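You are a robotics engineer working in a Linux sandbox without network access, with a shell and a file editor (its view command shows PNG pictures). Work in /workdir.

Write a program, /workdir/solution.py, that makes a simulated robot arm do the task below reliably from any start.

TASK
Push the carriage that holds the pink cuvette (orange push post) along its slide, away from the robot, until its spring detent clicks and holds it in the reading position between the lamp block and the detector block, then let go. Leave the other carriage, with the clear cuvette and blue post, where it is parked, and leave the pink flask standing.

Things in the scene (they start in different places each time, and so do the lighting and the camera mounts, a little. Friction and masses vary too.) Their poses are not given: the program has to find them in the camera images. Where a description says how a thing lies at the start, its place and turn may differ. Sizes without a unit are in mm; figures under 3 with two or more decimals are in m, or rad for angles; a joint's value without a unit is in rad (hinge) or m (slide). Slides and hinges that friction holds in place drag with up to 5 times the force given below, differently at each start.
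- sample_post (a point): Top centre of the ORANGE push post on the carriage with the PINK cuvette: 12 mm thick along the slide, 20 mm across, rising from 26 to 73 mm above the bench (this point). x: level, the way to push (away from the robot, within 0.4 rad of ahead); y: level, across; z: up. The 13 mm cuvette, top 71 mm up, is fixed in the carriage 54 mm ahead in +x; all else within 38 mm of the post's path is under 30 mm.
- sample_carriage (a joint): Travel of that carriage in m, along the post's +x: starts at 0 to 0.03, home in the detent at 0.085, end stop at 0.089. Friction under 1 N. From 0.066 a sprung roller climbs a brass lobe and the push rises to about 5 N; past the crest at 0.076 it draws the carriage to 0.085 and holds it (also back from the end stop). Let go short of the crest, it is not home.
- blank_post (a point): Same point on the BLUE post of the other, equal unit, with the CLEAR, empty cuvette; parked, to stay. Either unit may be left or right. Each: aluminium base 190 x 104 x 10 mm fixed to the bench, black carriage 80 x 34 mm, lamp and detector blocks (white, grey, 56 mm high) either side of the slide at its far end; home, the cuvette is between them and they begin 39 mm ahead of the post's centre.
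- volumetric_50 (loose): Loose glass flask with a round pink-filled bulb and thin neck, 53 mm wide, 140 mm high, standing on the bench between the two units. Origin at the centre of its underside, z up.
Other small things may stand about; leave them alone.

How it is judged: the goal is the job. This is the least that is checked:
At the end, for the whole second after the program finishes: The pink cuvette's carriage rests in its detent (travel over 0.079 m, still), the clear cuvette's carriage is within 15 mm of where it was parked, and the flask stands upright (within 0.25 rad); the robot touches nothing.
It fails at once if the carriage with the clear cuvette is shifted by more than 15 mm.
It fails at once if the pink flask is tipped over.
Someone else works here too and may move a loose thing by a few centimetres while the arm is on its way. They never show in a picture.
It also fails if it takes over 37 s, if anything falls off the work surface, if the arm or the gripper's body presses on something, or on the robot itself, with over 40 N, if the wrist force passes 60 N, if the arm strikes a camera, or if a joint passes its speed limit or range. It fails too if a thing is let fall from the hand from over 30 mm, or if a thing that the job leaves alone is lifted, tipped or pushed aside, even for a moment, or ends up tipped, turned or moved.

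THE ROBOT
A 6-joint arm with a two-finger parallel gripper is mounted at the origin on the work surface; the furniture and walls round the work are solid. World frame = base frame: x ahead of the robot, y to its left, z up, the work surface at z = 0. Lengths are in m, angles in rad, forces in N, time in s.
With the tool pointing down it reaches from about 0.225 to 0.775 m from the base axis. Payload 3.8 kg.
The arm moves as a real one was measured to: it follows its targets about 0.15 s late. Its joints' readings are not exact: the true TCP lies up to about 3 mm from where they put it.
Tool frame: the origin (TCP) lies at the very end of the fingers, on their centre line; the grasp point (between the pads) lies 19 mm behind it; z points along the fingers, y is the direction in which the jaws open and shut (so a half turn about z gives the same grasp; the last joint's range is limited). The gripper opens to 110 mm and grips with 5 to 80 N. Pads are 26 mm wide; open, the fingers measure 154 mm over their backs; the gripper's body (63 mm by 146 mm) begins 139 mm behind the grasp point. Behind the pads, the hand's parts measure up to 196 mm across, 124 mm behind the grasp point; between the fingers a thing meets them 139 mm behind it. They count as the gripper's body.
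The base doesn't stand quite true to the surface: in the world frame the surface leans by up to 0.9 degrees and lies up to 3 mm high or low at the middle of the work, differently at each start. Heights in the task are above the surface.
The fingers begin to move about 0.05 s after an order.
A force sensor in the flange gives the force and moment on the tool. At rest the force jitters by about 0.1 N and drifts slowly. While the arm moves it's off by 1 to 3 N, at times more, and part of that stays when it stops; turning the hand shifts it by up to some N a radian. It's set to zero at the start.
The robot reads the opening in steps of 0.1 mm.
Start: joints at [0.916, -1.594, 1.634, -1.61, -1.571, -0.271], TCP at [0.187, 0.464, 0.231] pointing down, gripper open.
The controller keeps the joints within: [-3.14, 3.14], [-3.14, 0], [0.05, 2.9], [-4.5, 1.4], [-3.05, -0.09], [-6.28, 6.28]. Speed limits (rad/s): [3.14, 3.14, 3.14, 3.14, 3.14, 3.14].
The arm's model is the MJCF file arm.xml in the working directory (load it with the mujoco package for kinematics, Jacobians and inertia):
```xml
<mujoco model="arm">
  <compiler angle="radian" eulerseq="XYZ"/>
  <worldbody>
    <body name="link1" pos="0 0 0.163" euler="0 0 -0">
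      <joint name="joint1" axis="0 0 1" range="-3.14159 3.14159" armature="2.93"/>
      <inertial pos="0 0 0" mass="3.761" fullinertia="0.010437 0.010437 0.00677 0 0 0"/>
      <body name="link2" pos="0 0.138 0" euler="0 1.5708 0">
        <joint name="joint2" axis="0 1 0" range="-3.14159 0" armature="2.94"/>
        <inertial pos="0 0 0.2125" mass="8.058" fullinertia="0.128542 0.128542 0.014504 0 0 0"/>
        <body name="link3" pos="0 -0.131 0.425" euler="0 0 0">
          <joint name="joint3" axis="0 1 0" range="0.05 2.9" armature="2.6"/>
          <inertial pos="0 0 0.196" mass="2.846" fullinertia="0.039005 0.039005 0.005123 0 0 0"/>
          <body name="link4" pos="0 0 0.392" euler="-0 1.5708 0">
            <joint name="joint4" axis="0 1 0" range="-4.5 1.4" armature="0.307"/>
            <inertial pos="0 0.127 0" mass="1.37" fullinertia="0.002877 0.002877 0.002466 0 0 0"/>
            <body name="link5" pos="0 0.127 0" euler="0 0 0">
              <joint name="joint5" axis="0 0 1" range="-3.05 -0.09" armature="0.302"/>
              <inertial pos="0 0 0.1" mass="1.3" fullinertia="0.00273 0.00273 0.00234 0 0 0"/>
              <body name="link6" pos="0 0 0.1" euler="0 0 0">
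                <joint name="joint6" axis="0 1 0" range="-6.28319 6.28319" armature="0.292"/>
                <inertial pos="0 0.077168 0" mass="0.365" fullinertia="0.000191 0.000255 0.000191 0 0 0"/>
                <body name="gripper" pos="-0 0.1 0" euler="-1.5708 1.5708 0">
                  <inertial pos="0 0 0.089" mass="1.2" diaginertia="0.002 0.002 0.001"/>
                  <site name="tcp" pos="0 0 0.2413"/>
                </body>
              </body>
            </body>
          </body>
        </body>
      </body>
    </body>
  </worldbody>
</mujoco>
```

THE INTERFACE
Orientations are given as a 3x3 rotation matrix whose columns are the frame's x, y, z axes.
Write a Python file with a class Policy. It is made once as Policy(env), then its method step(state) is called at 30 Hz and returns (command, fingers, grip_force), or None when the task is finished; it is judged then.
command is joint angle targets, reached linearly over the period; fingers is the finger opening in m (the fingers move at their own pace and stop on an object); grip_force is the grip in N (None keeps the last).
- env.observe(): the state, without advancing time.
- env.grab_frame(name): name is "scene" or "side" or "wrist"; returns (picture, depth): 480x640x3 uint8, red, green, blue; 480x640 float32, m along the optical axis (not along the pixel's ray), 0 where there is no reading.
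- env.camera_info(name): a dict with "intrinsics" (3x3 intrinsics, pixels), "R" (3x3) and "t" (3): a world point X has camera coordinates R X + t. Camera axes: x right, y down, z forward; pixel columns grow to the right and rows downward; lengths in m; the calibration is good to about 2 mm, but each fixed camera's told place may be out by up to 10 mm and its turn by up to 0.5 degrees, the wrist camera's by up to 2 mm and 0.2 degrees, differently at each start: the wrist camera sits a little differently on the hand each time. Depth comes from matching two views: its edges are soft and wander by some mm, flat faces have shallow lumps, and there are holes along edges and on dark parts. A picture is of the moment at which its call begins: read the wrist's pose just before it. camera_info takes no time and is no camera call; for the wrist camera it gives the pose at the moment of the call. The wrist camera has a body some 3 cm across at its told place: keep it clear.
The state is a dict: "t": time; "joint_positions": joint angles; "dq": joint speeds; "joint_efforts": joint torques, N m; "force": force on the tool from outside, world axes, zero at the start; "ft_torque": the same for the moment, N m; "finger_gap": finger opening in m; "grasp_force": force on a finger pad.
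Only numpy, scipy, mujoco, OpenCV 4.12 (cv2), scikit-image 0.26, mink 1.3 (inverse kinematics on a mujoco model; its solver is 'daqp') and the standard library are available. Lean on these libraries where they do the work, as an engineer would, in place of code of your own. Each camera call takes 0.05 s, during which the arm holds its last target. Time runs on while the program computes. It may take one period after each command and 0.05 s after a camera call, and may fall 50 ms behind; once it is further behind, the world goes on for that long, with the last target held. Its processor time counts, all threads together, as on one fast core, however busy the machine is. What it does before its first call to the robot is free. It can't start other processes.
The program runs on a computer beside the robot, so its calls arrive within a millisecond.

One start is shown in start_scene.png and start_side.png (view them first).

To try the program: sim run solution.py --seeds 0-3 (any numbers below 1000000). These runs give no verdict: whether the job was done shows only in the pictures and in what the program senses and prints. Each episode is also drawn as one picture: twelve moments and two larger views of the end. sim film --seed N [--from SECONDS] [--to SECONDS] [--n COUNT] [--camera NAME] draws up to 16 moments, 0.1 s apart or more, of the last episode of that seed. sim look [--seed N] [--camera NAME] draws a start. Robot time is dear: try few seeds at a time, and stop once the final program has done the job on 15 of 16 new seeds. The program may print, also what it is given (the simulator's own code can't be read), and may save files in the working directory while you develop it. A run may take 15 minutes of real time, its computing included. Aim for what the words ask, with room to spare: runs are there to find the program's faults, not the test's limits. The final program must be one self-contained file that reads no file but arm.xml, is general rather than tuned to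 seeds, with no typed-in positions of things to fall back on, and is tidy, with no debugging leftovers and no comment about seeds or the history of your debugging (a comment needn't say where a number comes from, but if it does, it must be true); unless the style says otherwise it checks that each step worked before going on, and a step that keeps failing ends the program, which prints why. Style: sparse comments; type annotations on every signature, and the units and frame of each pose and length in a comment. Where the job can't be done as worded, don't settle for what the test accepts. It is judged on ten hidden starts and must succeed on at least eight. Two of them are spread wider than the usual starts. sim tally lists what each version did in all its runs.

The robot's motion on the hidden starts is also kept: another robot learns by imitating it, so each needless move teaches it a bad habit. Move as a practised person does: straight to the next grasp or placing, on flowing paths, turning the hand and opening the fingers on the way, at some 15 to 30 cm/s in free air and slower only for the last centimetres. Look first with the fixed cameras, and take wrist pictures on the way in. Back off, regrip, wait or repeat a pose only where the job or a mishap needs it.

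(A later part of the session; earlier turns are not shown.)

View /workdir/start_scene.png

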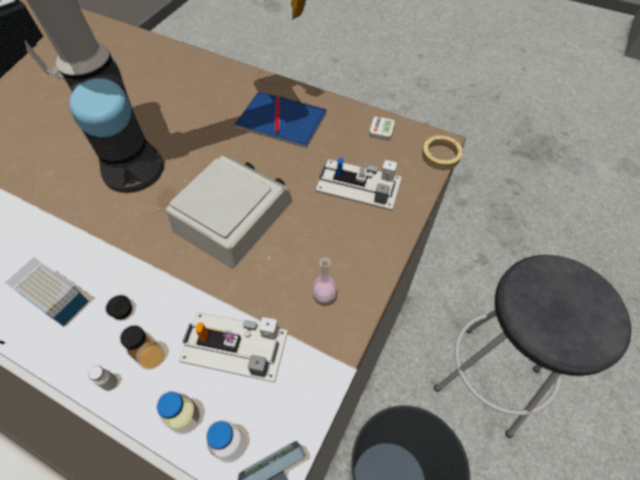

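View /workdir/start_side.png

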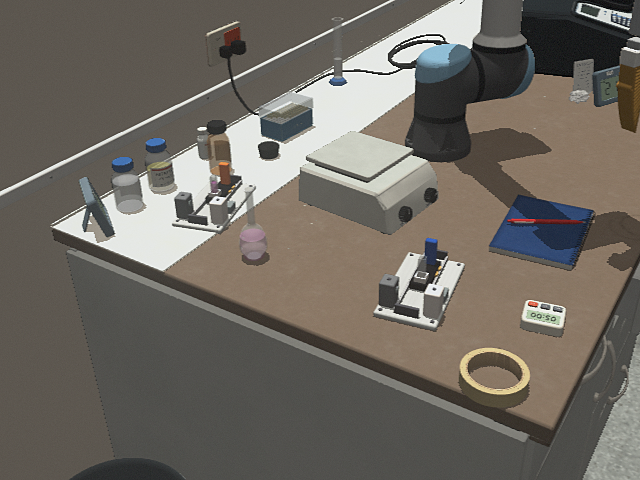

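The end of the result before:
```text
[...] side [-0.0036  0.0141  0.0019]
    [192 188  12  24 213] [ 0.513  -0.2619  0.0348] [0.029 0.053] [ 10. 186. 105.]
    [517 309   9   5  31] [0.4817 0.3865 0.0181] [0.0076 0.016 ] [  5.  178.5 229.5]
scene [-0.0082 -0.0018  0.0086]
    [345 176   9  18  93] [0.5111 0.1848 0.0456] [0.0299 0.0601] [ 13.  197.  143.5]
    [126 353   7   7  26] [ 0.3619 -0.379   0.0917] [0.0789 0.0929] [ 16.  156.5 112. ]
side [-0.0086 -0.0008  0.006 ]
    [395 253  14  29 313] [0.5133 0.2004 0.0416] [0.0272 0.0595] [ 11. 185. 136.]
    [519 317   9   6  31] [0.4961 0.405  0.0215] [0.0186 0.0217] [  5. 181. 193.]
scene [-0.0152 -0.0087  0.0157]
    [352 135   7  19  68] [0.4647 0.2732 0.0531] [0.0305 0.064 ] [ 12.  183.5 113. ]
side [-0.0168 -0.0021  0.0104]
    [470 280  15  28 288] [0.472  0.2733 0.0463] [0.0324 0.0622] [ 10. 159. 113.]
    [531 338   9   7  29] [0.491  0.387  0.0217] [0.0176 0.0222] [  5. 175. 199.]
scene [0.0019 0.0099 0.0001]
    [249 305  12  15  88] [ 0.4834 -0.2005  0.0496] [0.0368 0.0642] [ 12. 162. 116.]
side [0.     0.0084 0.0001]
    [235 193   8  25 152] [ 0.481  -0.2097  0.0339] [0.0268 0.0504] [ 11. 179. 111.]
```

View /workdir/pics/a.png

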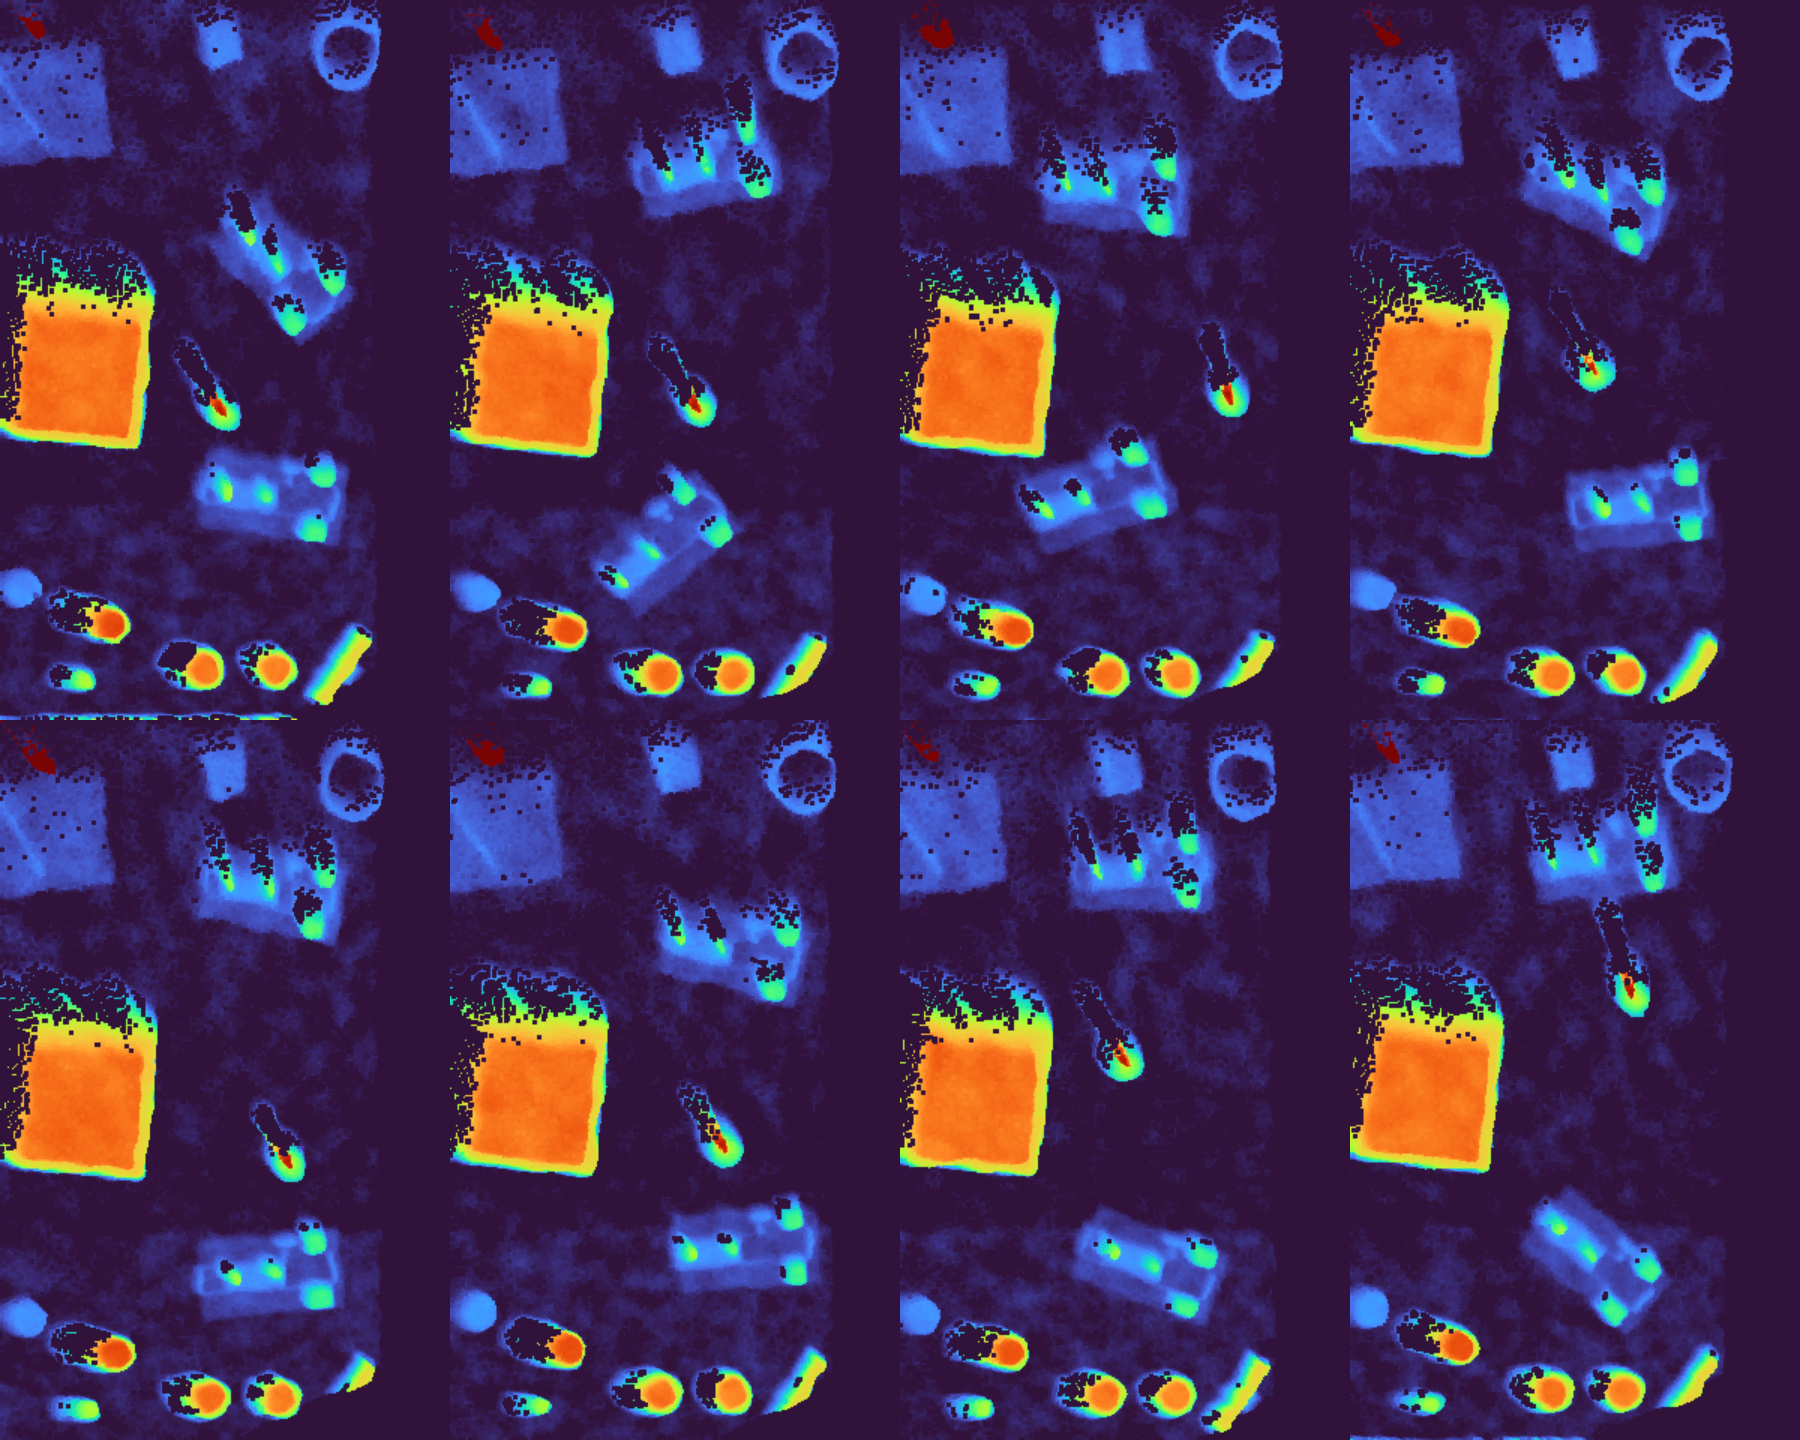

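```bash
cd /workdir; cat > solution.py <<'E'
"""Push the carriage with the orange post along its slide into the detent.

Units are m, rad, N and s. Positions are in the world (base) frame unless a comment says
otherwise. The slide frame has its origin on the bench under the post's centre, x along the
push, y across and z up. Heights are measured from the bench.
"""
from collections.abc import Generator
from dataclasses import dataclass
from typing import Any

import cv2
import mink
import mujoco
import numpy as np
from scipy import ndimage

Command = tuple[np.ndarray, float, float]  # joint targets (rad), opening (m), grip (N)
Motion = Generator[Command, None, None]

PERIOD = 1 / 30  # s

# The unit, m, in the slide frame.
POST_HALF = (0.006, 0.010)
POST_HEIGHTS = (0.026, 0.073)
CUVETTE_AHEAD = 0.054  # of the post; at home the blocks' centres are as far ahead
BLOCK_ASIDE = 0.037
BLOCK_HEIGHT = 0.056
HOME_TRAVEL = 0.085

# The hand and its path, m.
FINGER_GAP = 0.004
CONTACT_BEHIND = POST_HALF[0] + 0.013  # TCP behind the post's centre when the fingers touch it
STAND_OFF = 0.008
PUSH_HEIGHT = 0.048
CRUISE_HEIGHT = 0.190  # clears the flask wherever it stands
LEAVE_HEIGHT = 0.125
HOME_TOLERANCE = 0.004

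GRIP = 40.0  # N
CRUISE_SPEED, PUSH_SPEED, CLICK_SPEED = 0.28, 0.07, 0.025  # m/s
ACCELERATION = 0.5  # m/s^2
BUMP_FORCE, STOP_FORCE = 10.0, 18.0  # N
ATTEMPTS = 3


class StepFailed(Exception):
    """A step did not work; the message says why."""


@dataclass
class Slide:
    post: np.ndarray  # m, world: the point on the bench under the post's centre
    heading: float  # rad about world z: the way to push
    to_go: float  # m from the post to its home position


def turn(heading: float) -> np.ndarray:
    """Rotation matrix for `heading` rad about z."""
    c, s = np.cos(heading), np.sin(heading)
    return np.array([[c, -s, 0.0], [s, c, 0.0], [0.0, 0.0, 1.0]])


def smoothstep(x: float) -> float:
    x = min(max(x, 0.0), 1.0)
    return x * x * (3 - 2 * x)


class View:
    """One picture, with each pixel's world point and height above the bench (m)."""

    def __init__(self, picture: np.ndarray, depth: np.ndarray, info: dict[str, np.ndarray]) -> None:
        self.K, self.R, self.t = (np.asarray(info[key]) for key in ("intrinsics", "R", "t"))
        self.eye = -self.R.T @ self.t  # m, world
        self.hsv = cv2.cvtColor(picture, cv2.COLOR_RGB2HSV)
        self.valid = depth > 0
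        v, u = np.indices(depth.shape, dtype=np.float32)
        to_world = np.c_[self.R.T @ np.linalg.inv(self.K), self.eye]
        self.points = cv2.transform(cv2.merge([u * depth, v * depth, depth]), to_world)
        self.plane = self.fit_bench()
        self.height = cv2.transform(self.points, np.array([[-self.plane[0], -self.plane[1], 1, -self.plane[2]]]))

    def fit_bench(self) -> np.ndarray:
        """Coefficients (a, b, c) of the bench plane z = a x + b y + c, m, world."""
        points = self.points[::6, ::6][self.valid[::6, ::6]].astype(float)
        points = points[(abs(points[:, 2]) < 0.04) & (np.hypot(points[:, 0], points[:, 1]) < 0.9)]
        if len(points) < 200:
            return np.zeros(3)
        rows = np.c_[points[:, :2], np.ones(len(points))]
        plane = np.array([0.0, 0.0, np.percentile(points[:, 2], 35)])
        for tolerance in (0.012, 0.007, 0.005, 0.004, 0.003, 0.003):
            near = abs(rows @ plane - points[:, 2]) < tolerance
            plane = np.linalg.lstsq(rows[near], points[near, 2], rcond=None)[0]
        return plane

    def on_bench(self, xy: np.ndarray) -> np.ndarray:
        """The bench's point (m, world) at world `xy`."""
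        return np.array([xy[0], xy[1], self.plane @ (xy[0], xy[1], 1.0)])

    def project(self, points: np.ndarray) -> np.ndarray:
        """Pixels (column, row) of world `points` (m)."""
        pixels = (points @ self.R.T + self.t) @ self.K.T
        return pixels[..., :2] / pixels[..., 2:]

    def at_height(self, pixel: np.ndarray, height: float) -> np.ndarray:
        """World point (m) on the ray of `pixel` that is `height` m above the bench."""
        ray = self.R.T @ np.linalg.solve(self.K, (pixel[0], pixel[1], 1.0))
        normal = np.array([-self.plane[0], -self.plane[1], 1.0])
        return self.eye + ray * (height + self.plane[2] - normal @ self.eye) / (normal @ ray)


def orange_posts(view: View) -> list[np.ndarray]:
    """Bench points (m, world) under the orange blobs that are as high and as large as the post."""
    raised = ((view.height > 0.018) & (view.height < 0.095)) | ~view.valid
    orange = cv2.inRange(view.hsv, (5, 130, 35), (17, 255, 255)) & raised.astype(np.uint8)
    count, labels, stats, centres = cv2.connectedComponentsWithStats(orange)
    posts = []
    for label in np.flatnonzero(stats[1:count, cv2.CC_STAT_AREA] > 25) + 1:
        left, top, width, height, area = stats[label]
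        box = np.s_[top:top + height, left:left + width]
        blob = (labels[box] == label) & view.valid[box]
        if blob.sum() < 10 or not 0.04 < np.percentile(view.height[box][blob], 90) < 0.085:
            continue
        middle = view.at_height(centres[label], np.mean(POST_HEIGHTS))
        if 1e-4 < area * (np.linalg.norm(middle - view.eye) / view.K[0, 0]) ** 2 < 2e-3:
            posts.append(view.on_bench(middle))
    return posts


def match_unit(view: View, post: np.ndarray) -> tuple[float, Slide]:
    """Best placing of the two blocks round `post` (m, world), and its score (1 is perfect)."""
    cell, reach = 0.002, 0.2  # m, top-down map centred on the post
    size = int(2 * reach / cell)
    tall = view.points[view.valid & (view.height > 0.04)]
    height = view.height[view.valid & (view.height > 0.04)]
    cells = ((tall[:, :2] - post[:2] + reach) / cell).astype(int)
    inside = ((cells >= 0) & (cells < size)).all(axis=1)
    top = np.zeros((size, size), np.float32)
    np.maximum.at(top, tuple(cells[inside].T), height[inside])
    top = cv2.morphologyEx(top, cv2.MORPH_CLOSE, np.ones((3, 3)))
    block_like = cv2.blur(((top > 0) & (top < 0.068)).astype(np.float32), (13, 13))
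    occupied = cv2.blur((top > 0).astype(np.float32), (7, 7))

    heading, to_go = np.meshgrid(np.arange(-1.2, 1.2, 0.015), np.arange(-0.01, 0.1, 0.002))

    def sample(grid: np.ndarray, ahead: float, aside: float) -> np.ndarray:
        along = to_go + CUVETTE_AHEAD + ahead
        x = along * np.cos(heading) - aside * np.sin(heading)
        y = along * np.sin(heading) + aside * np.cos(heading)
        return ndimage.map_coordinates(grid, [(x + reach) / cell - 0.5, (y + reach) / cell - 0.5], order=1)

    score = np.sqrt(abs(sample(block_like, 0, BLOCK_ASIDE) * sample(block_like, 0, -BLOCK_ASIDE)))
    for ahead in (-0.032, 0.032):
        for aside in (-BLOCK_ASIDE, BLOCK_ASIDE):
            score -= 0.25 * sample(occupied, ahead, aside)
    best = np.unravel_index(score.argmax(), score.shape)
    return float(score[best]), Slide(post, float(heading[best]), float(to_go[best]))
E
cat > t1.py <<'E'
from solution import *
import pickle,time,glob
np.set_printoptions(precision=4,suppress=True)
for k in range(8):
  d=pickle.load(open(f'data/g{k}.pkl','rb'))
  for n in ('scene','side'):
    t=time.process_time();v=View(*d[n][0],d[n][1])
    for p in orange_posts(v): print(k,n,match_unit(v,p),round(time.process_time()-t,3))
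E
python3 t1.py
```

```text
0 scene (0.8726394176483154, Slide(post=array([ 0.5348,  0.1613, -0.0015]), heading=-0.7950000000000026, to_go=0.064)) 0.093
0 scene (0.09234466403722763, Slide(post=array([ 0.3672, -0.3602, -0.009 ]), heading=-0.48000000000000465, to_go=0.052)) 0.113
0 side (0.8873669505119324, Slide(post=array([ 0.5509,  0.1606, -0.0108]), heading=-0.8400000000000023, to_go=0.064)) 0.069
1 scene (0.8516202569007874, Slide(post=array([ 0.4343, -0.2958, -0.0011]), heading=0.7199999999999875, to_go=0.082)) 0.06
1 side (0.6149832010269165, Slide(post=array([ 0.4249, -0.2913,  0.0098]), heading=0.6899999999999877, to_go=0.09000000000000001)) 0.059
2 scene (0.9126467108726501, Slide(post=array([ 0.3975, -0.2049, -0.0082]), heading=0.3299999999999901, to_go=0.08)) 0.06
2 scene (0.10994754731655121, Slide(post=array([ 0.3714, -0.3666, -0.0078]), heading=-0.49500000000000455, to_go=0.054)) 0.08
2 side (0.8054852485656738, Slide(post=array([ 0.3967, -0.1965, -0.0007]), heading=0.3299999999999901, to_go=0.07400000000000001)) 0.056
3 scene (0.9128863215446472, Slide(post=array([0.4905, 0.2415, 0.0201]), heading=-0.45000000000000484, to_go=0.056)) 0.046
3 side (0.9069767594337463, Slide(post=array([0.489 , 0.2462, 0.0029]), heading=-0.49500000000000455, to_go=0.056)) 0.051
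4 scene (0.9625775218009949, Slide(post=array([ 0.5185, -0.2668, -0.0017]), heading=0.11999999999999145, to_go=0.052)) 0.044
4 side (0.8222089409828186, Slide(post=array([ 0.5196, -0.2565, -0.0027]), heading=0.05999999999999184, to_go=0.046)) 0.06
5 scene (0.8838273286819458, Slide(post=array([0.5112, 0.1841, 0.0043]), heading=-0.2250000000000063, to_go=0.08)) 0.047
5 scene (0.11119131743907928, Slide(post=array([ 0.3723, -0.3635,  0.006 ]), heading=-0.48000000000000465, to_go=0.058)) 0.067
5 side (0.9552878737449646, Slide(post=array([0.514 , 0.1992, 0.001 ]), heading=-0.2550000000000061, to_go=0.078)) 0.056
6 scene (0.8541640639305115, Slide(post=array([0.4629, 0.2784, 0.0061]), heading=-7.771561172376096e-15, to_go=0.068)) 0.05
6 scene (0.1267382949590683, Slide(post=array([ 0.3735, -0.3807,  0.0132]), heading=-0.40500000000000513, to_go=0.038)) 0.07
6 side (0.9002844095230103, Slide(post=array([0.4725, 0.2728, 0.0014]), heading=-0.015000000000007674, to_go=0.066)) 0.052
7 scene (0.8619247674942017, Slide(post=array([ 0.482 , -0.2001, -0.001 ]), heading=-0.7200000000000031, to_go=0.07)) 0.044
7 side (0.858244001865387, Slide(post=array([ 0.4891, -0.2035, -0.0014]), heading=-0.7500000000000029, to_go=0.07200000000000001)) 0.05
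```

```bash
cd /workdir; cp solution.py part1.py; cat > part2.py <<'E'


def centre_post(view: View, post: np.ndarray, heading: float) -> np.ndarray:
    """Correct a blob's `post` (m, world) for the perspective of the post's outline."""
    corners = np.array([(x * POST_HALF[0], y * POST_HALF[1], z)
                        for x in (-1, 1) for y in (-1, 1) for z in POST_HEIGHTS])
    outline = cv2.convexHull(view.project(post + corners @ turn(heading).T).astype(np.float32))
    moments = cv2.moments(outline)
    centre = np.array([moments["m10"], moments["m01"]]) / moments["m00"]
    return view.on_bench(2 * post - view.at_height(centre, np.mean(POST_HEIGHTS)))


def rounded(corners: list[np.ndarray], cuts: list[tuple[float, float]]) -> np.ndarray:
    """Dense points along `corners` (m), each inner one rounded from `cuts` m before to after it."""
    s = np.linspace(0, 1, 60)[:, None]
    points = [corners[0][None]]
    for before, corner, after, cut in zip(corners, corners[1:], corners[2:], cuts):
        ends = [corner + (other - corner) * min(length / np.linalg.norm(other - corner), 0.8)
                for other, length in zip((before, after), cut)]
        points.append((1 - s) ** 2 * ends[0] + 2 * s * (1 - s) * corner + s ** 2 * ends[1])
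    points = np.vstack(points + [corners[-1][None]])
    arc = np.r_[0, np.cumsum(np.linalg.norm(np.diff(points, axis=0), axis=1))]
    even = np.linspace(0, arc[-1], int(arc[-1] / 0.0005) + 2)
    return np.column_stack([np.interp(even, arc, axis) for axis in points.T])


def timed(points: np.ndarray, limit: np.ndarray, end_speed: float) -> np.ndarray:
    """One point per period along evenly spaced `points` (m), from rest, within `limit` (m/s)."""
    spacing = np.linalg.norm(points[1] - points[0])
    arc = spacing * np.arange(len(points))
    squared = limit ** 2
    squared[0], squared[-1] = 0.0, end_speed ** 2
    gain = 2 * ACCELERATION * arc
    squared = np.minimum.accumulate(squared - gain) + gain
    squared = np.minimum.accumulate((squared + gain)[::-1])[::-1] - gain
    speed = np.sqrt(np.maximum(squared, 0.0))
    times = np.r_[0, np.cumsum(2 * spacing / (speed[1:] + speed[:-1]))]
    ticks = np.linspace(0, times[-1], int(np.ceil(times[-1] / PERIOD)) + 1)[1:]
    return np.column_stack([np.interp(ticks, times, axis) for axis in points.T])


class Arm:
    """Kinematics of the arm with its tool pointing down and the wrist camera leading."""

    def __init__(self) -> None:
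        model = mujoco.MjModel.from_xml_path("arm.xml")
        self.measured = mink.Configuration(model)
        self.commanded = mink.Configuration(model)
        self.task = mink.FrameTask("tcp", "site", position_cost=1.0, orientation_cost=0.5)

    def pose(self, joints: np.ndarray) -> tuple[np.ndarray, float]:
        """TCP position (m, world) and the heading (rad) of the tool's -x axis."""
        self.measured.update(np.asarray(joints))
        pose = self.measured.get_transform_frame_to_world("tcp", "site").as_matrix()
        return pose[:3, 3], float(np.arctan2(-pose[1, 0], -pose[0, 0]))

    def solve(self, position: np.ndarray, heading: float) -> np.ndarray:
        """Joint angles (rad), next to the last ones, for a TCP `position` (m, world)."""
        rotation = mink.SO3.from_matrix(turn(heading) @ np.diag([-1.0, 1.0, -1.0]))
        self.task.set_target(mink.SE3.from_rotation_and_translation(rotation, position))
        for _ in range(3):
            velocity = mink.solve_ik(self.commanded, [self.task], PERIOD, "daqp", damping=1e-6)
            self.commanded.integrate_inplace(velocity, PERIOD)
        return self.commanded.q
E
cat > part3.py <<'E'


import pickle, os
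class Policy:
    def __init__(self, env):
        self.arm = Arm(); self.env = env
        self.state = env.observe()
        self.arm.commanded.update(np.array(self.state["joint_positions"]))
        self.log=[]; self.frames=[]
        self.job = self.run()
    def step(self, state):
        self.state = state
        c = next(self.job, None)
        if c is None:
            pickle.dump((self.log,self.frames),open(f'data/r{np.random.default_rng().integers(1e6)}.pkl','wb'))
        else: self.log.append((state,c[0]))
        return c
    def look(self, n):
        i=self.env.camera_info(n); st=self.env.observe(); f=self.env.grab_frame(n); self.frames.append((n,f,i,st)); return View(*f,i)
    def run(self):
        S=[]
        for n in ('scene','side'):
            v=self.look(n); S.append(max((match_unit(v,p) for p in orange_posts(v)),key=lambda m:m[0])[1])
        sl=Slide((S[0].post+S[1].post)/2,(S[0].heading+S[1].heading)/2,(S[0].to_go+S[1].to_go)/2); print(sl)
        p0,h0=self.arm.pose(self.state["joint_positions"])
        Rm=turn(sl.heading); b=-CONTACT_BEHIND-STAND_OFF
        pts=rounded([(p0-sl.post)@Rm,np.array([b,0,CRUISE_HEIGHT]),np.array([b,0,PUSH_HEIGHT]),np.array([-CONTACT_BEHIND,0,PUSH_HEIGHT])],[(.13,.1),(.018,.006)])
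        path=timed(pts,np.interp(pts[:,2],[.055,.09,.19],[.04,.1,CRUISE_SPEED]),.04)
        looks=[.16,.11]; post=sl.post.copy(); rate=np.zeros(3)
        for k,l in enumerate(path):
            if looks and l[2]<looks[0]:
                looks.pop(0); v=self.look('wrist')
                ps=[centre_post(v,p,sl.heading) for p in orange_posts(v)]; print(ps)
                sl.post=min(ps,key=lambda p:np.linalg.norm(p-sl.post))
            rate+=PERIOD*(144*(sl.post-post)-24*rate); post=post+rate*PERIOD
            yield self.arm.solve(post+Rm@l,h0+(sl.heading-h0)*smoothstep(k/(.65*len(path)))),FINGER_GAP,GRIP
        f0=self.state['force']; a=0; looks=[.025,.012]
        while a<sl.to_go:
            a+=PERIOD*np.interp(sl.to_go-a,[.012,.035],[CLICK_SPEED,PUSH_SPEED])
            if looks and sl.to_go-a<looks[0]: looks.pop(0); self.look('wrist')
            if np.linalg.norm(self.state['force']-f0)>STOP_FORCE: print('stop');break
            yield self.arm.solve(post+Rm@np.array([a-CONTACT_BEHIND,0,PUSH_HEIGHT]),sl.heading),FINGER_GAP,GRIP
        x=a-CONTACT_BEHIND
        pts=rounded([np.array([x,0,PUSH_HEIGHT]),np.array([x-.012,0,PUSH_HEIGHT+.004]),np.array([x-.012,0,LEAVE_HEIGHT])],[(.008,.02)])
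        for l in timed(pts,np.full(len(pts),.18),0):
            c=self.arm.solve(post+Rm@l,sl.heading),FINGER_GAP,GRIP
            yield c
        self.look('wrist')
        for _ in range(5): yield c
        self.look('wrist')
E
cat part1.py part2.py part3.py > dev.py; sim run dev.py --seeds 0-1; ls -t data pics
```

```text
seed 0: ran (6.8 s)
  peaks (forces smoothed over 0.04 s; joint_speed as a share of its limit): {'wrist_N': 9.23, 'joint_speed': 0.26}
  printed:
    Slide(post=array([0.48979111, 0.24384102, 0.01144373]), heading=-0.4725000000000047, to_go=0.056)
    [array([0.49228486, 0.24499525, 0.00640209])]
    [array([0.49227838, 0.24490906, 0.00618261])]
seed 1: ran (8.87 s)
  peaks (forces smoothed over 0.04 s; joint_speed as a share of its limit): {'wrist_N': 7.95, 'joint_speed': 0.3}
  printed:
    Slide(post=array([ 0.42972668, -0.29341419,  0.00445285]), heading=0.7049999999999876, to_go=0.08600000000000001)
    [array([ 0.42460029, -0.29379643,  0.0049074 ])]
    [array([ 0.42476404, -0.29413248,  0.00468487])]
seed 0 drawn, picture: /workdir/pics/film_10_0.png
seed 1 drawn, picture: /workdir/pics/film_10_1.png
2 run
pics:
film_10_1.png
film_10_0.png
a.png
wrist.png
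side.png
scene.png

data:
r380905.pkl
r637619.pkl
g7.pkl
g6.pkl
g5.pkl
g4.pkl
g3.pkl
g2.pkl
g1.pkl
g0.pkl
```

```bash
cd /workdir; cat > t2.py <<'E'
from dev import *
import glob
np.set_printoptions(precision=4,suppress=True,linewidth=160)
arm=Arm();rows=[]
for f in sorted(glob.glob('data/r*.pkl')):
    log,fr=pickle.load(open(f,'rb'))
    for st,q in log[-95::2]: print(round(st['t'],3),arm.pose(st['joint_positions'])[0],arm.pose(q)[0],st['force'].round(1),st['finger_gap'])
    ims=[x[1][0][...,::-1] for x in fr[2:]]
    rows+=[np.hstack(ims[:3]),np.hstack(ims[3:])]
cv2.imwrite('pics/a.png',np.vstack(rows))
E
python3 t2.py
```

View /workdir/pics/a.png

View /workdir/pics/film_10_1.png

```text
4.2 [ 0.4042 -0.3116  0.0748] [ 0.4044 -0.3115  0.0647] [-2.7 -1.4  0.1] 0.003968
4.267 [ 0.4042 -0.3116  0.0707] [ 0.4046 -0.3113  0.0616] [-2.3 -1.   0.3] 0.003968
4.333 [ 0.4043 -0.3115  0.067 ] [ 0.405  -0.311   0.0589] [-2.9 -0.9  0.4] 0.003968
4.4 [ 0.4045 -0.3113  0.0637] [ 0.4056 -0.3105  0.0564] [-2.9 -0.8  0.5] 0.003968
4.467 [ 0.4049 -0.3111  0.0608] [ 0.4066 -0.3096  0.0541] [-2.7 -1.1 -0.1] 0.003968
4.533 [ 0.4054 -0.3107  0.058 ] [ 0.4083 -0.3082  0.0528] [-2.5 -1.  -0.1] 0.003968
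4.6 [ 0.4062 -0.3099  0.0557] [ 0.4103 -0.3064  0.0527] [-2.4 -1.3  0.3] 0.003968
4.667 [ 0.4075 -0.3087  0.054 ] [ 0.4138 -0.3034  0.0527] [-2.8 -1.4 -0.3] 0.003968
4.733 [ 0.4095 -0.307   0.0532] [ 0.4174 -0.3004  0.0527] [-2.8 -1.2  0.2] 0.003968
4.8 [ 0.4123 -0.3048  0.0529] [ 0.421  -0.2974  0.0527] [-2.9 -0.9  0.8] 0.003968
4.867 [ 0.4155 -0.3021  0.0528] [ 0.4245 -0.2943  0.0527] [-3.2 -1.8  0.7] 0.003968
4.933 [ 0.4189 -0.2992  0.0528] [ 0.4281 -0.2913  0.0527] [-4.  -1.9  0.4] 0.003968
5.0 [ 0.4224 -0.2963  0.0527] [ 0.4316 -0.2883  0.0527] [-4.  -2.6  0.5] 0.003968
5.067 [ 0.4259 -0.2933  0.0527] [ 0.4352 -0.2853  0.0527] [-3.7 -2.3 -0.1] 0.003968
5.133 [ 0.4295 -0.2902  0.0527] [ 0.4387 -0.2823  0.0527] [-2.7 -1.7  0.2] 0.003968
5.2 [ 0.433  -0.2872  0.0527] [ 0.4423 -0.2792  0.0527] [-3.4 -1.7 -0.1] 0.003968
5.267 [ 0.4366 -0.2842  0.0527] [ 0.4458 -0.2762  0.0527] [-3.2 -1.6 -0.8] 0.003968
5.333 [ 0.4401 -0.2812  0.0527] [ 0.4494 -0.2732  0.0527] [-3.8 -1.9 -0.4] 0.003968
5.4 [ 0.4437 -0.2781  0.0527] [ 0.4528 -0.2703  0.0527] [-3.5 -2.6 -0.4] 0.003968
5.467 [ 0.4472 -0.2751  0.0527] [ 0.4558 -0.2677  0.0527] [-3.6 -2.  -0.3] 0.003968
5.583 [ 0.4528 -0.2704  0.0527] [ 0.4584 -0.2655  0.0527] [-2.8 -1.3 -0.2] 0.003968
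5.65 [ 0.4549 -0.2686  0.0527] [ 0.4606 -0.2636  0.0527] [-3.4 -1.9 -0.9] 0.003968
5.717 [ 0.457  -0.2667  0.0527] [ 0.4626 -0.2619  0.0527] [-3.7 -1.9 -0.8] 0.003968
5.783 [ 0.4592 -0.2649  0.0527] [ 0.4644 -0.2604  0.0527] [-3.  -2.  -0.5] 0.003968
5.85 [ 0.4613 -0.2631  0.0527] [ 0.4659 -0.2591  0.0527] [-3.3 -1.9 -0.4] 0.003968
5.917 [ 0.4629 -0.2618  0.0527] [ 0.4672 -0.258   0.0527] [-9.6 -6.3  1.1] 0.003968
6.033 [ 0.4652 -0.2599  0.0527] [ 0.4685 -0.2569  0.0527] [-4.3 -3.  -0.1] 0.003968
6.1 [ 0.4664 -0.2588  0.0527] [ 0.4697 -0.2559  0.0527] [-4.4 -3.2 -0.5] 0.003968
6.167 [ 0.4676 -0.2578  0.0527] [ 0.471  -0.2548  0.0527] [-4.1 -3.2 -0.9] 0.003968
6.233 [ 0.4689 -0.2567  0.0527] [ 0.4723 -0.2537  0.0527] [-4.3 -2.  -0.6] 0.003968
6.3 [ 0.4702 -0.2556  0.0527] [ 0.4736 -0.2526  0.0527] [-3.7 -1.8 -0.6] 0.003968
6.367 [ 0.4715 -0.2545  0.0527] [ 0.4748 -0.2515  0.0527] [-3.7 -1.6 -0.6] 0.003968
6.433 [ 0.4728 -0.2533  0.0527] [ 0.4761 -0.2505  0.0527] [-2.9 -0.6  0.1] 0.003968
6.5 [ 0.4741 -0.2522  0.0527] [ 0.4753 -0.2511  0.053 ] [-2.5 -1.5 -0.2] 0.003968
6.567 [ 0.475  -0.2514  0.0527] [ 0.473  -0.2531  0.054 ] [-2.  -0.4 -0.2] 0.003968
6.633 [ 0.4748 -0.2515  0.053 ] [ 0.4698 -0.2558  0.0572] [-1.7 -0.4 -0.3] 0.003968
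6.7 [ 0.4734 -0.2526  0.0539] [ 0.4678 -0.2576  0.0642] [-2.8 -1.3 -0.3] 0.003968
6.767 [ 0.4711 -0.2544  0.0565] [ 0.467  -0.2582  0.0738] [-2.5 -1.2 -0.7] 0.003968
6.833 [ 0.4691 -0.2561  0.0617] [ 0.467  -0.2582  0.0854] [-3.  -0.5 -2.4] 0.003968
6.9 [ 0.4679 -0.2573  0.0697] [ 0.467  -0.2582  0.0972] [-2.6 -1.2 -1.7] 0.003968
6.967 [ 0.4674 -0.2579  0.0796] [ 0.467  -0.2582  0.1079] [-3.1 -0.5  0. ] 0.003968
7.033 [ 0.4672 -0.2582  0.0905] [ 0.467  -0.2582  0.1165] [-2.3 -1.  -0.6] 0.003968
7.1 [ 0.4672 -0.2584  0.1012] [ 0.467  -0.2582  0.123 ] [-3.1 -0.6  0.4] 0.003968
7.167 [ 0.4672 -0.2584  0.1105] [ 0.467  -0.2582  0.1273] [-2.9 -0.1 -0.3] 0.003968
7.233 [ 0.4672 -0.2584  0.118 ] [ 0.467  -0.2582  0.1293] [-2.5 -1.4 -0.1] 0.003968
7.3 [ 0.4672 -0.2584  0.1235] [ 0.467  -0.2582  0.1297] [-2.8 -1.5 -0.1] 0.003968
7.417 [ 0.4671 -0.2584  0.1283] [ 0.467  -0.2582  0.1297] [-2.9 -1.2  0.1] 0.003968
7.483 [ 0.467  -0.2583  0.1291] [ 0.467  -0.2582  0.1297] [-2.9 -0.8 -0.1] 0.003968
2.133 [0.4666 0.2583 0.1168] [0.4682 0.2572 0.0976] [  6.7 -10.8   0.3] 0.003968
2.2 [0.4674 0.2578 0.1094] [0.4682 0.2572 0.0911] [  6.1 -11.1   0.2] 0.003968
2.267 [0.4679 0.2574 0.102 ] [0.4682 0.2572 0.0853] [  6.4 -10.9   0.4] 0.003968
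2.333 [0.4681 0.2573 0.0952] [0.4682 0.2572 0.0801] [  7.2 -10.3  -0.3] 0.003968
2.4 [0.4682 0.2572 0.0891] [0.4682 0.2572 0.0756] [  6.7 -10.9  -0.8] 0.003968
2.467 [0.4682 0.2572 0.0836] [0.4682 0.2572 0.0715] [  6.9 -10.8  -0.1] 0.003968
2.533 [0.4682 0.2572 0.0786] [0.4683 0.2572 0.0679] [  5.7 -11.3   0.3] 0.003968
2.6 [0.4682 0.2572 0.0742] [0.4685 0.257  0.0646] [  6.8 -11.3  -0.2] 0.003968
2.667 [0.4683 0.2572 0.0703] [0.4689 0.2569 0.0618] [  6.8 -11.   -0.2] 0.003968
2.733 [0.4685 0.2571 0.0668] [0.4694 0.2566 0.0592] [  6.9 -10.9  -0.8] 0.003968
2.8 [0.4688 0.2569 0.0637] [0.4703 0.2561 0.0567] [  7.2 -11.1  -0.4] 0.003968
2.867 [0.4692 0.2567 0.0609] [0.4719 0.2553 0.0547] [  6.4 -11.5   0.1] 0.003968
2.933 [0.47   0.2563 0.0583] [0.4742 0.2542 0.0542] [  7.1 -10.7  -0.1] 0.003968
3.0 [0.4713 0.2556 0.0562] [0.4774 0.2525 0.0542] [  6.5 -11.5  -0.3] 0.003968
3.067 [0.4732 0.2546 0.0551] [0.4816 0.2504 0.0542] [  6.8 -10.5  -0.4] 0.003968
3.133 [0.476  0.2532 0.0545] [0.4857 0.2482 0.0542] [  6.3 -11.   -0.6] 0.003968
3.2 [0.4794 0.2515 0.0543] [0.4899 0.2461 0.0542] [  4.8 -11.    0.5] 0.003968
3.267 [0.4833 0.2495 0.0542] [0.4941 0.244  0.0542] [  5.3 -10.7   1.1] 0.003968
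3.333 [0.4874 0.2474 0.0542] [0.4981 0.2419 0.0542] [  5.1 -10.9   0.1] 0.003968
3.4 [0.4915 0.2453 0.0542] [0.5016 0.2401 0.0542] [  4.5 -11.1   0.6] 0.003968
3.517 [0.498  0.242  0.0541] [0.5047 0.2386 0.0542] [  5.6 -10.8  -0.3] 0.003968
3.583 [0.5005 0.2407 0.0541] [0.5073 0.2372 0.0542] [  4.9 -10.9  -0. ] 0.003968
3.65 [0.503  0.2394 0.0541] [0.5097 0.236  0.0542] [  4.8 -10.9  -0.7] 0.003968
3.717 [0.5056 0.238  0.0541] [0.5117 0.235  0.0542] [  5.  -10.9  -0.7] 0.003968
3.783 [0.508  0.2368 0.0541] [0.5135 0.234  0.0542] [  5.3 -11.4  -0.2] 0.003968
3.85 [0.5102 0.2357 0.0541] [0.5151 0.2333 0.0542] [  5.3 -11.3  -0.1] 0.003968
3.967 [0.5124 0.2346 0.054 ] [0.5166 0.2325 0.0542] [-1.9 -9.1  3.7] 0.003968
4.033 [0.5139 0.2338 0.054 ] [0.5181 0.2317 0.0542] [ 2.5 -9.9 -0.1] 0.003968
4.1 [0.5153 0.233  0.054 ] [0.5195 0.231  0.0542] [  3.1 -10.5   0.4] 0.003968
4.167 [0.5168 0.2323 0.054 ] [0.521  0.2302 0.0542] [  3.7 -10.6  -0.7] 0.003968
4.233 [0.5183 0.2315 0.054 ] [0.5225 0.2295 0.0542] [  4.7 -10.8  -0.7] 0.003968
4.3 [0.5198 0.2307 0.054 ] [0.524  0.2287 0.0542] [  5.1 -10.9  -0.4] 0.003968
4.367 [0.5214 0.2299 0.054 ] [0.5255 0.2279 0.0542] [  4.9 -11.1  -0.9] 0.003968
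4.433 [0.5229 0.2292 0.0541] [0.5246 0.2284 0.0545] [  5.3 -10.7  -0.6] 0.003968
4.5 [0.5242 0.2286 0.0542] [0.5218 0.2298 0.0555] [  7.3 -11.3  -0.2] 0.003968
4.567 [0.524  0.2287 0.0545] [0.5181 0.2317 0.0587] [  7.4 -11.4  -0.5] 0.003968
4.633 [0.5223 0.2295 0.0554] [0.5157 0.2329 0.0657] [  7.2 -11.1  -0.9] 0.003968
4.7 [0.5196 0.2308 0.0579] [0.5148 0.2334 0.0753] [  6.6 -11.4  -1. ] 0.003968
4.767 [0.5172 0.232  0.0632] [0.5148 0.2334 0.0869] [  6.  -11.8  -1.5] 0.003968
4.833 [0.5158 0.2328 0.0712] [0.5148 0.2334 0.0987] [  6.7 -11.1  -1.6] 0.003968
4.9 [0.5153 0.2332 0.0811] [0.5148 0.2334 0.1094] [  7.1 -11.4  -0.8] 0.003968
4.967 [0.5151 0.2333 0.0921] [0.5148 0.2334 0.118 ] [  6.9 -11.2  -0. ] 0.003968
5.033 [0.5151 0.2334 0.1027] [0.5148 0.2334 0.1245] [  7.3 -11.4  -0.2] 0.003968
5.1 [0.5151 0.2335 0.112 ] [0.5148 0.2334 0.1288] [  5.9 -11.   -0.6] 0.003968
5.167 [0.5151 0.2335 0.1195] [0.5148 0.2334 0.1308] [  6.  -12.5  -0.2] 0.003968
5.233 [0.5151 0.2335 0.125 ] [0.5148 0.2334 0.1312] [  7.1 -11.6   0.4] 0.003968
5.35 [0.515  0.2334 0.1298] [0.5148 0.2334 0.1312] [  7.  -10.7   0.1] 0.003968
5.417 [0.5149 0.2334 0.1306] [0.5148 0.2334 0.1312] [  6.8 -10.8  -0.7] 0.003968
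```

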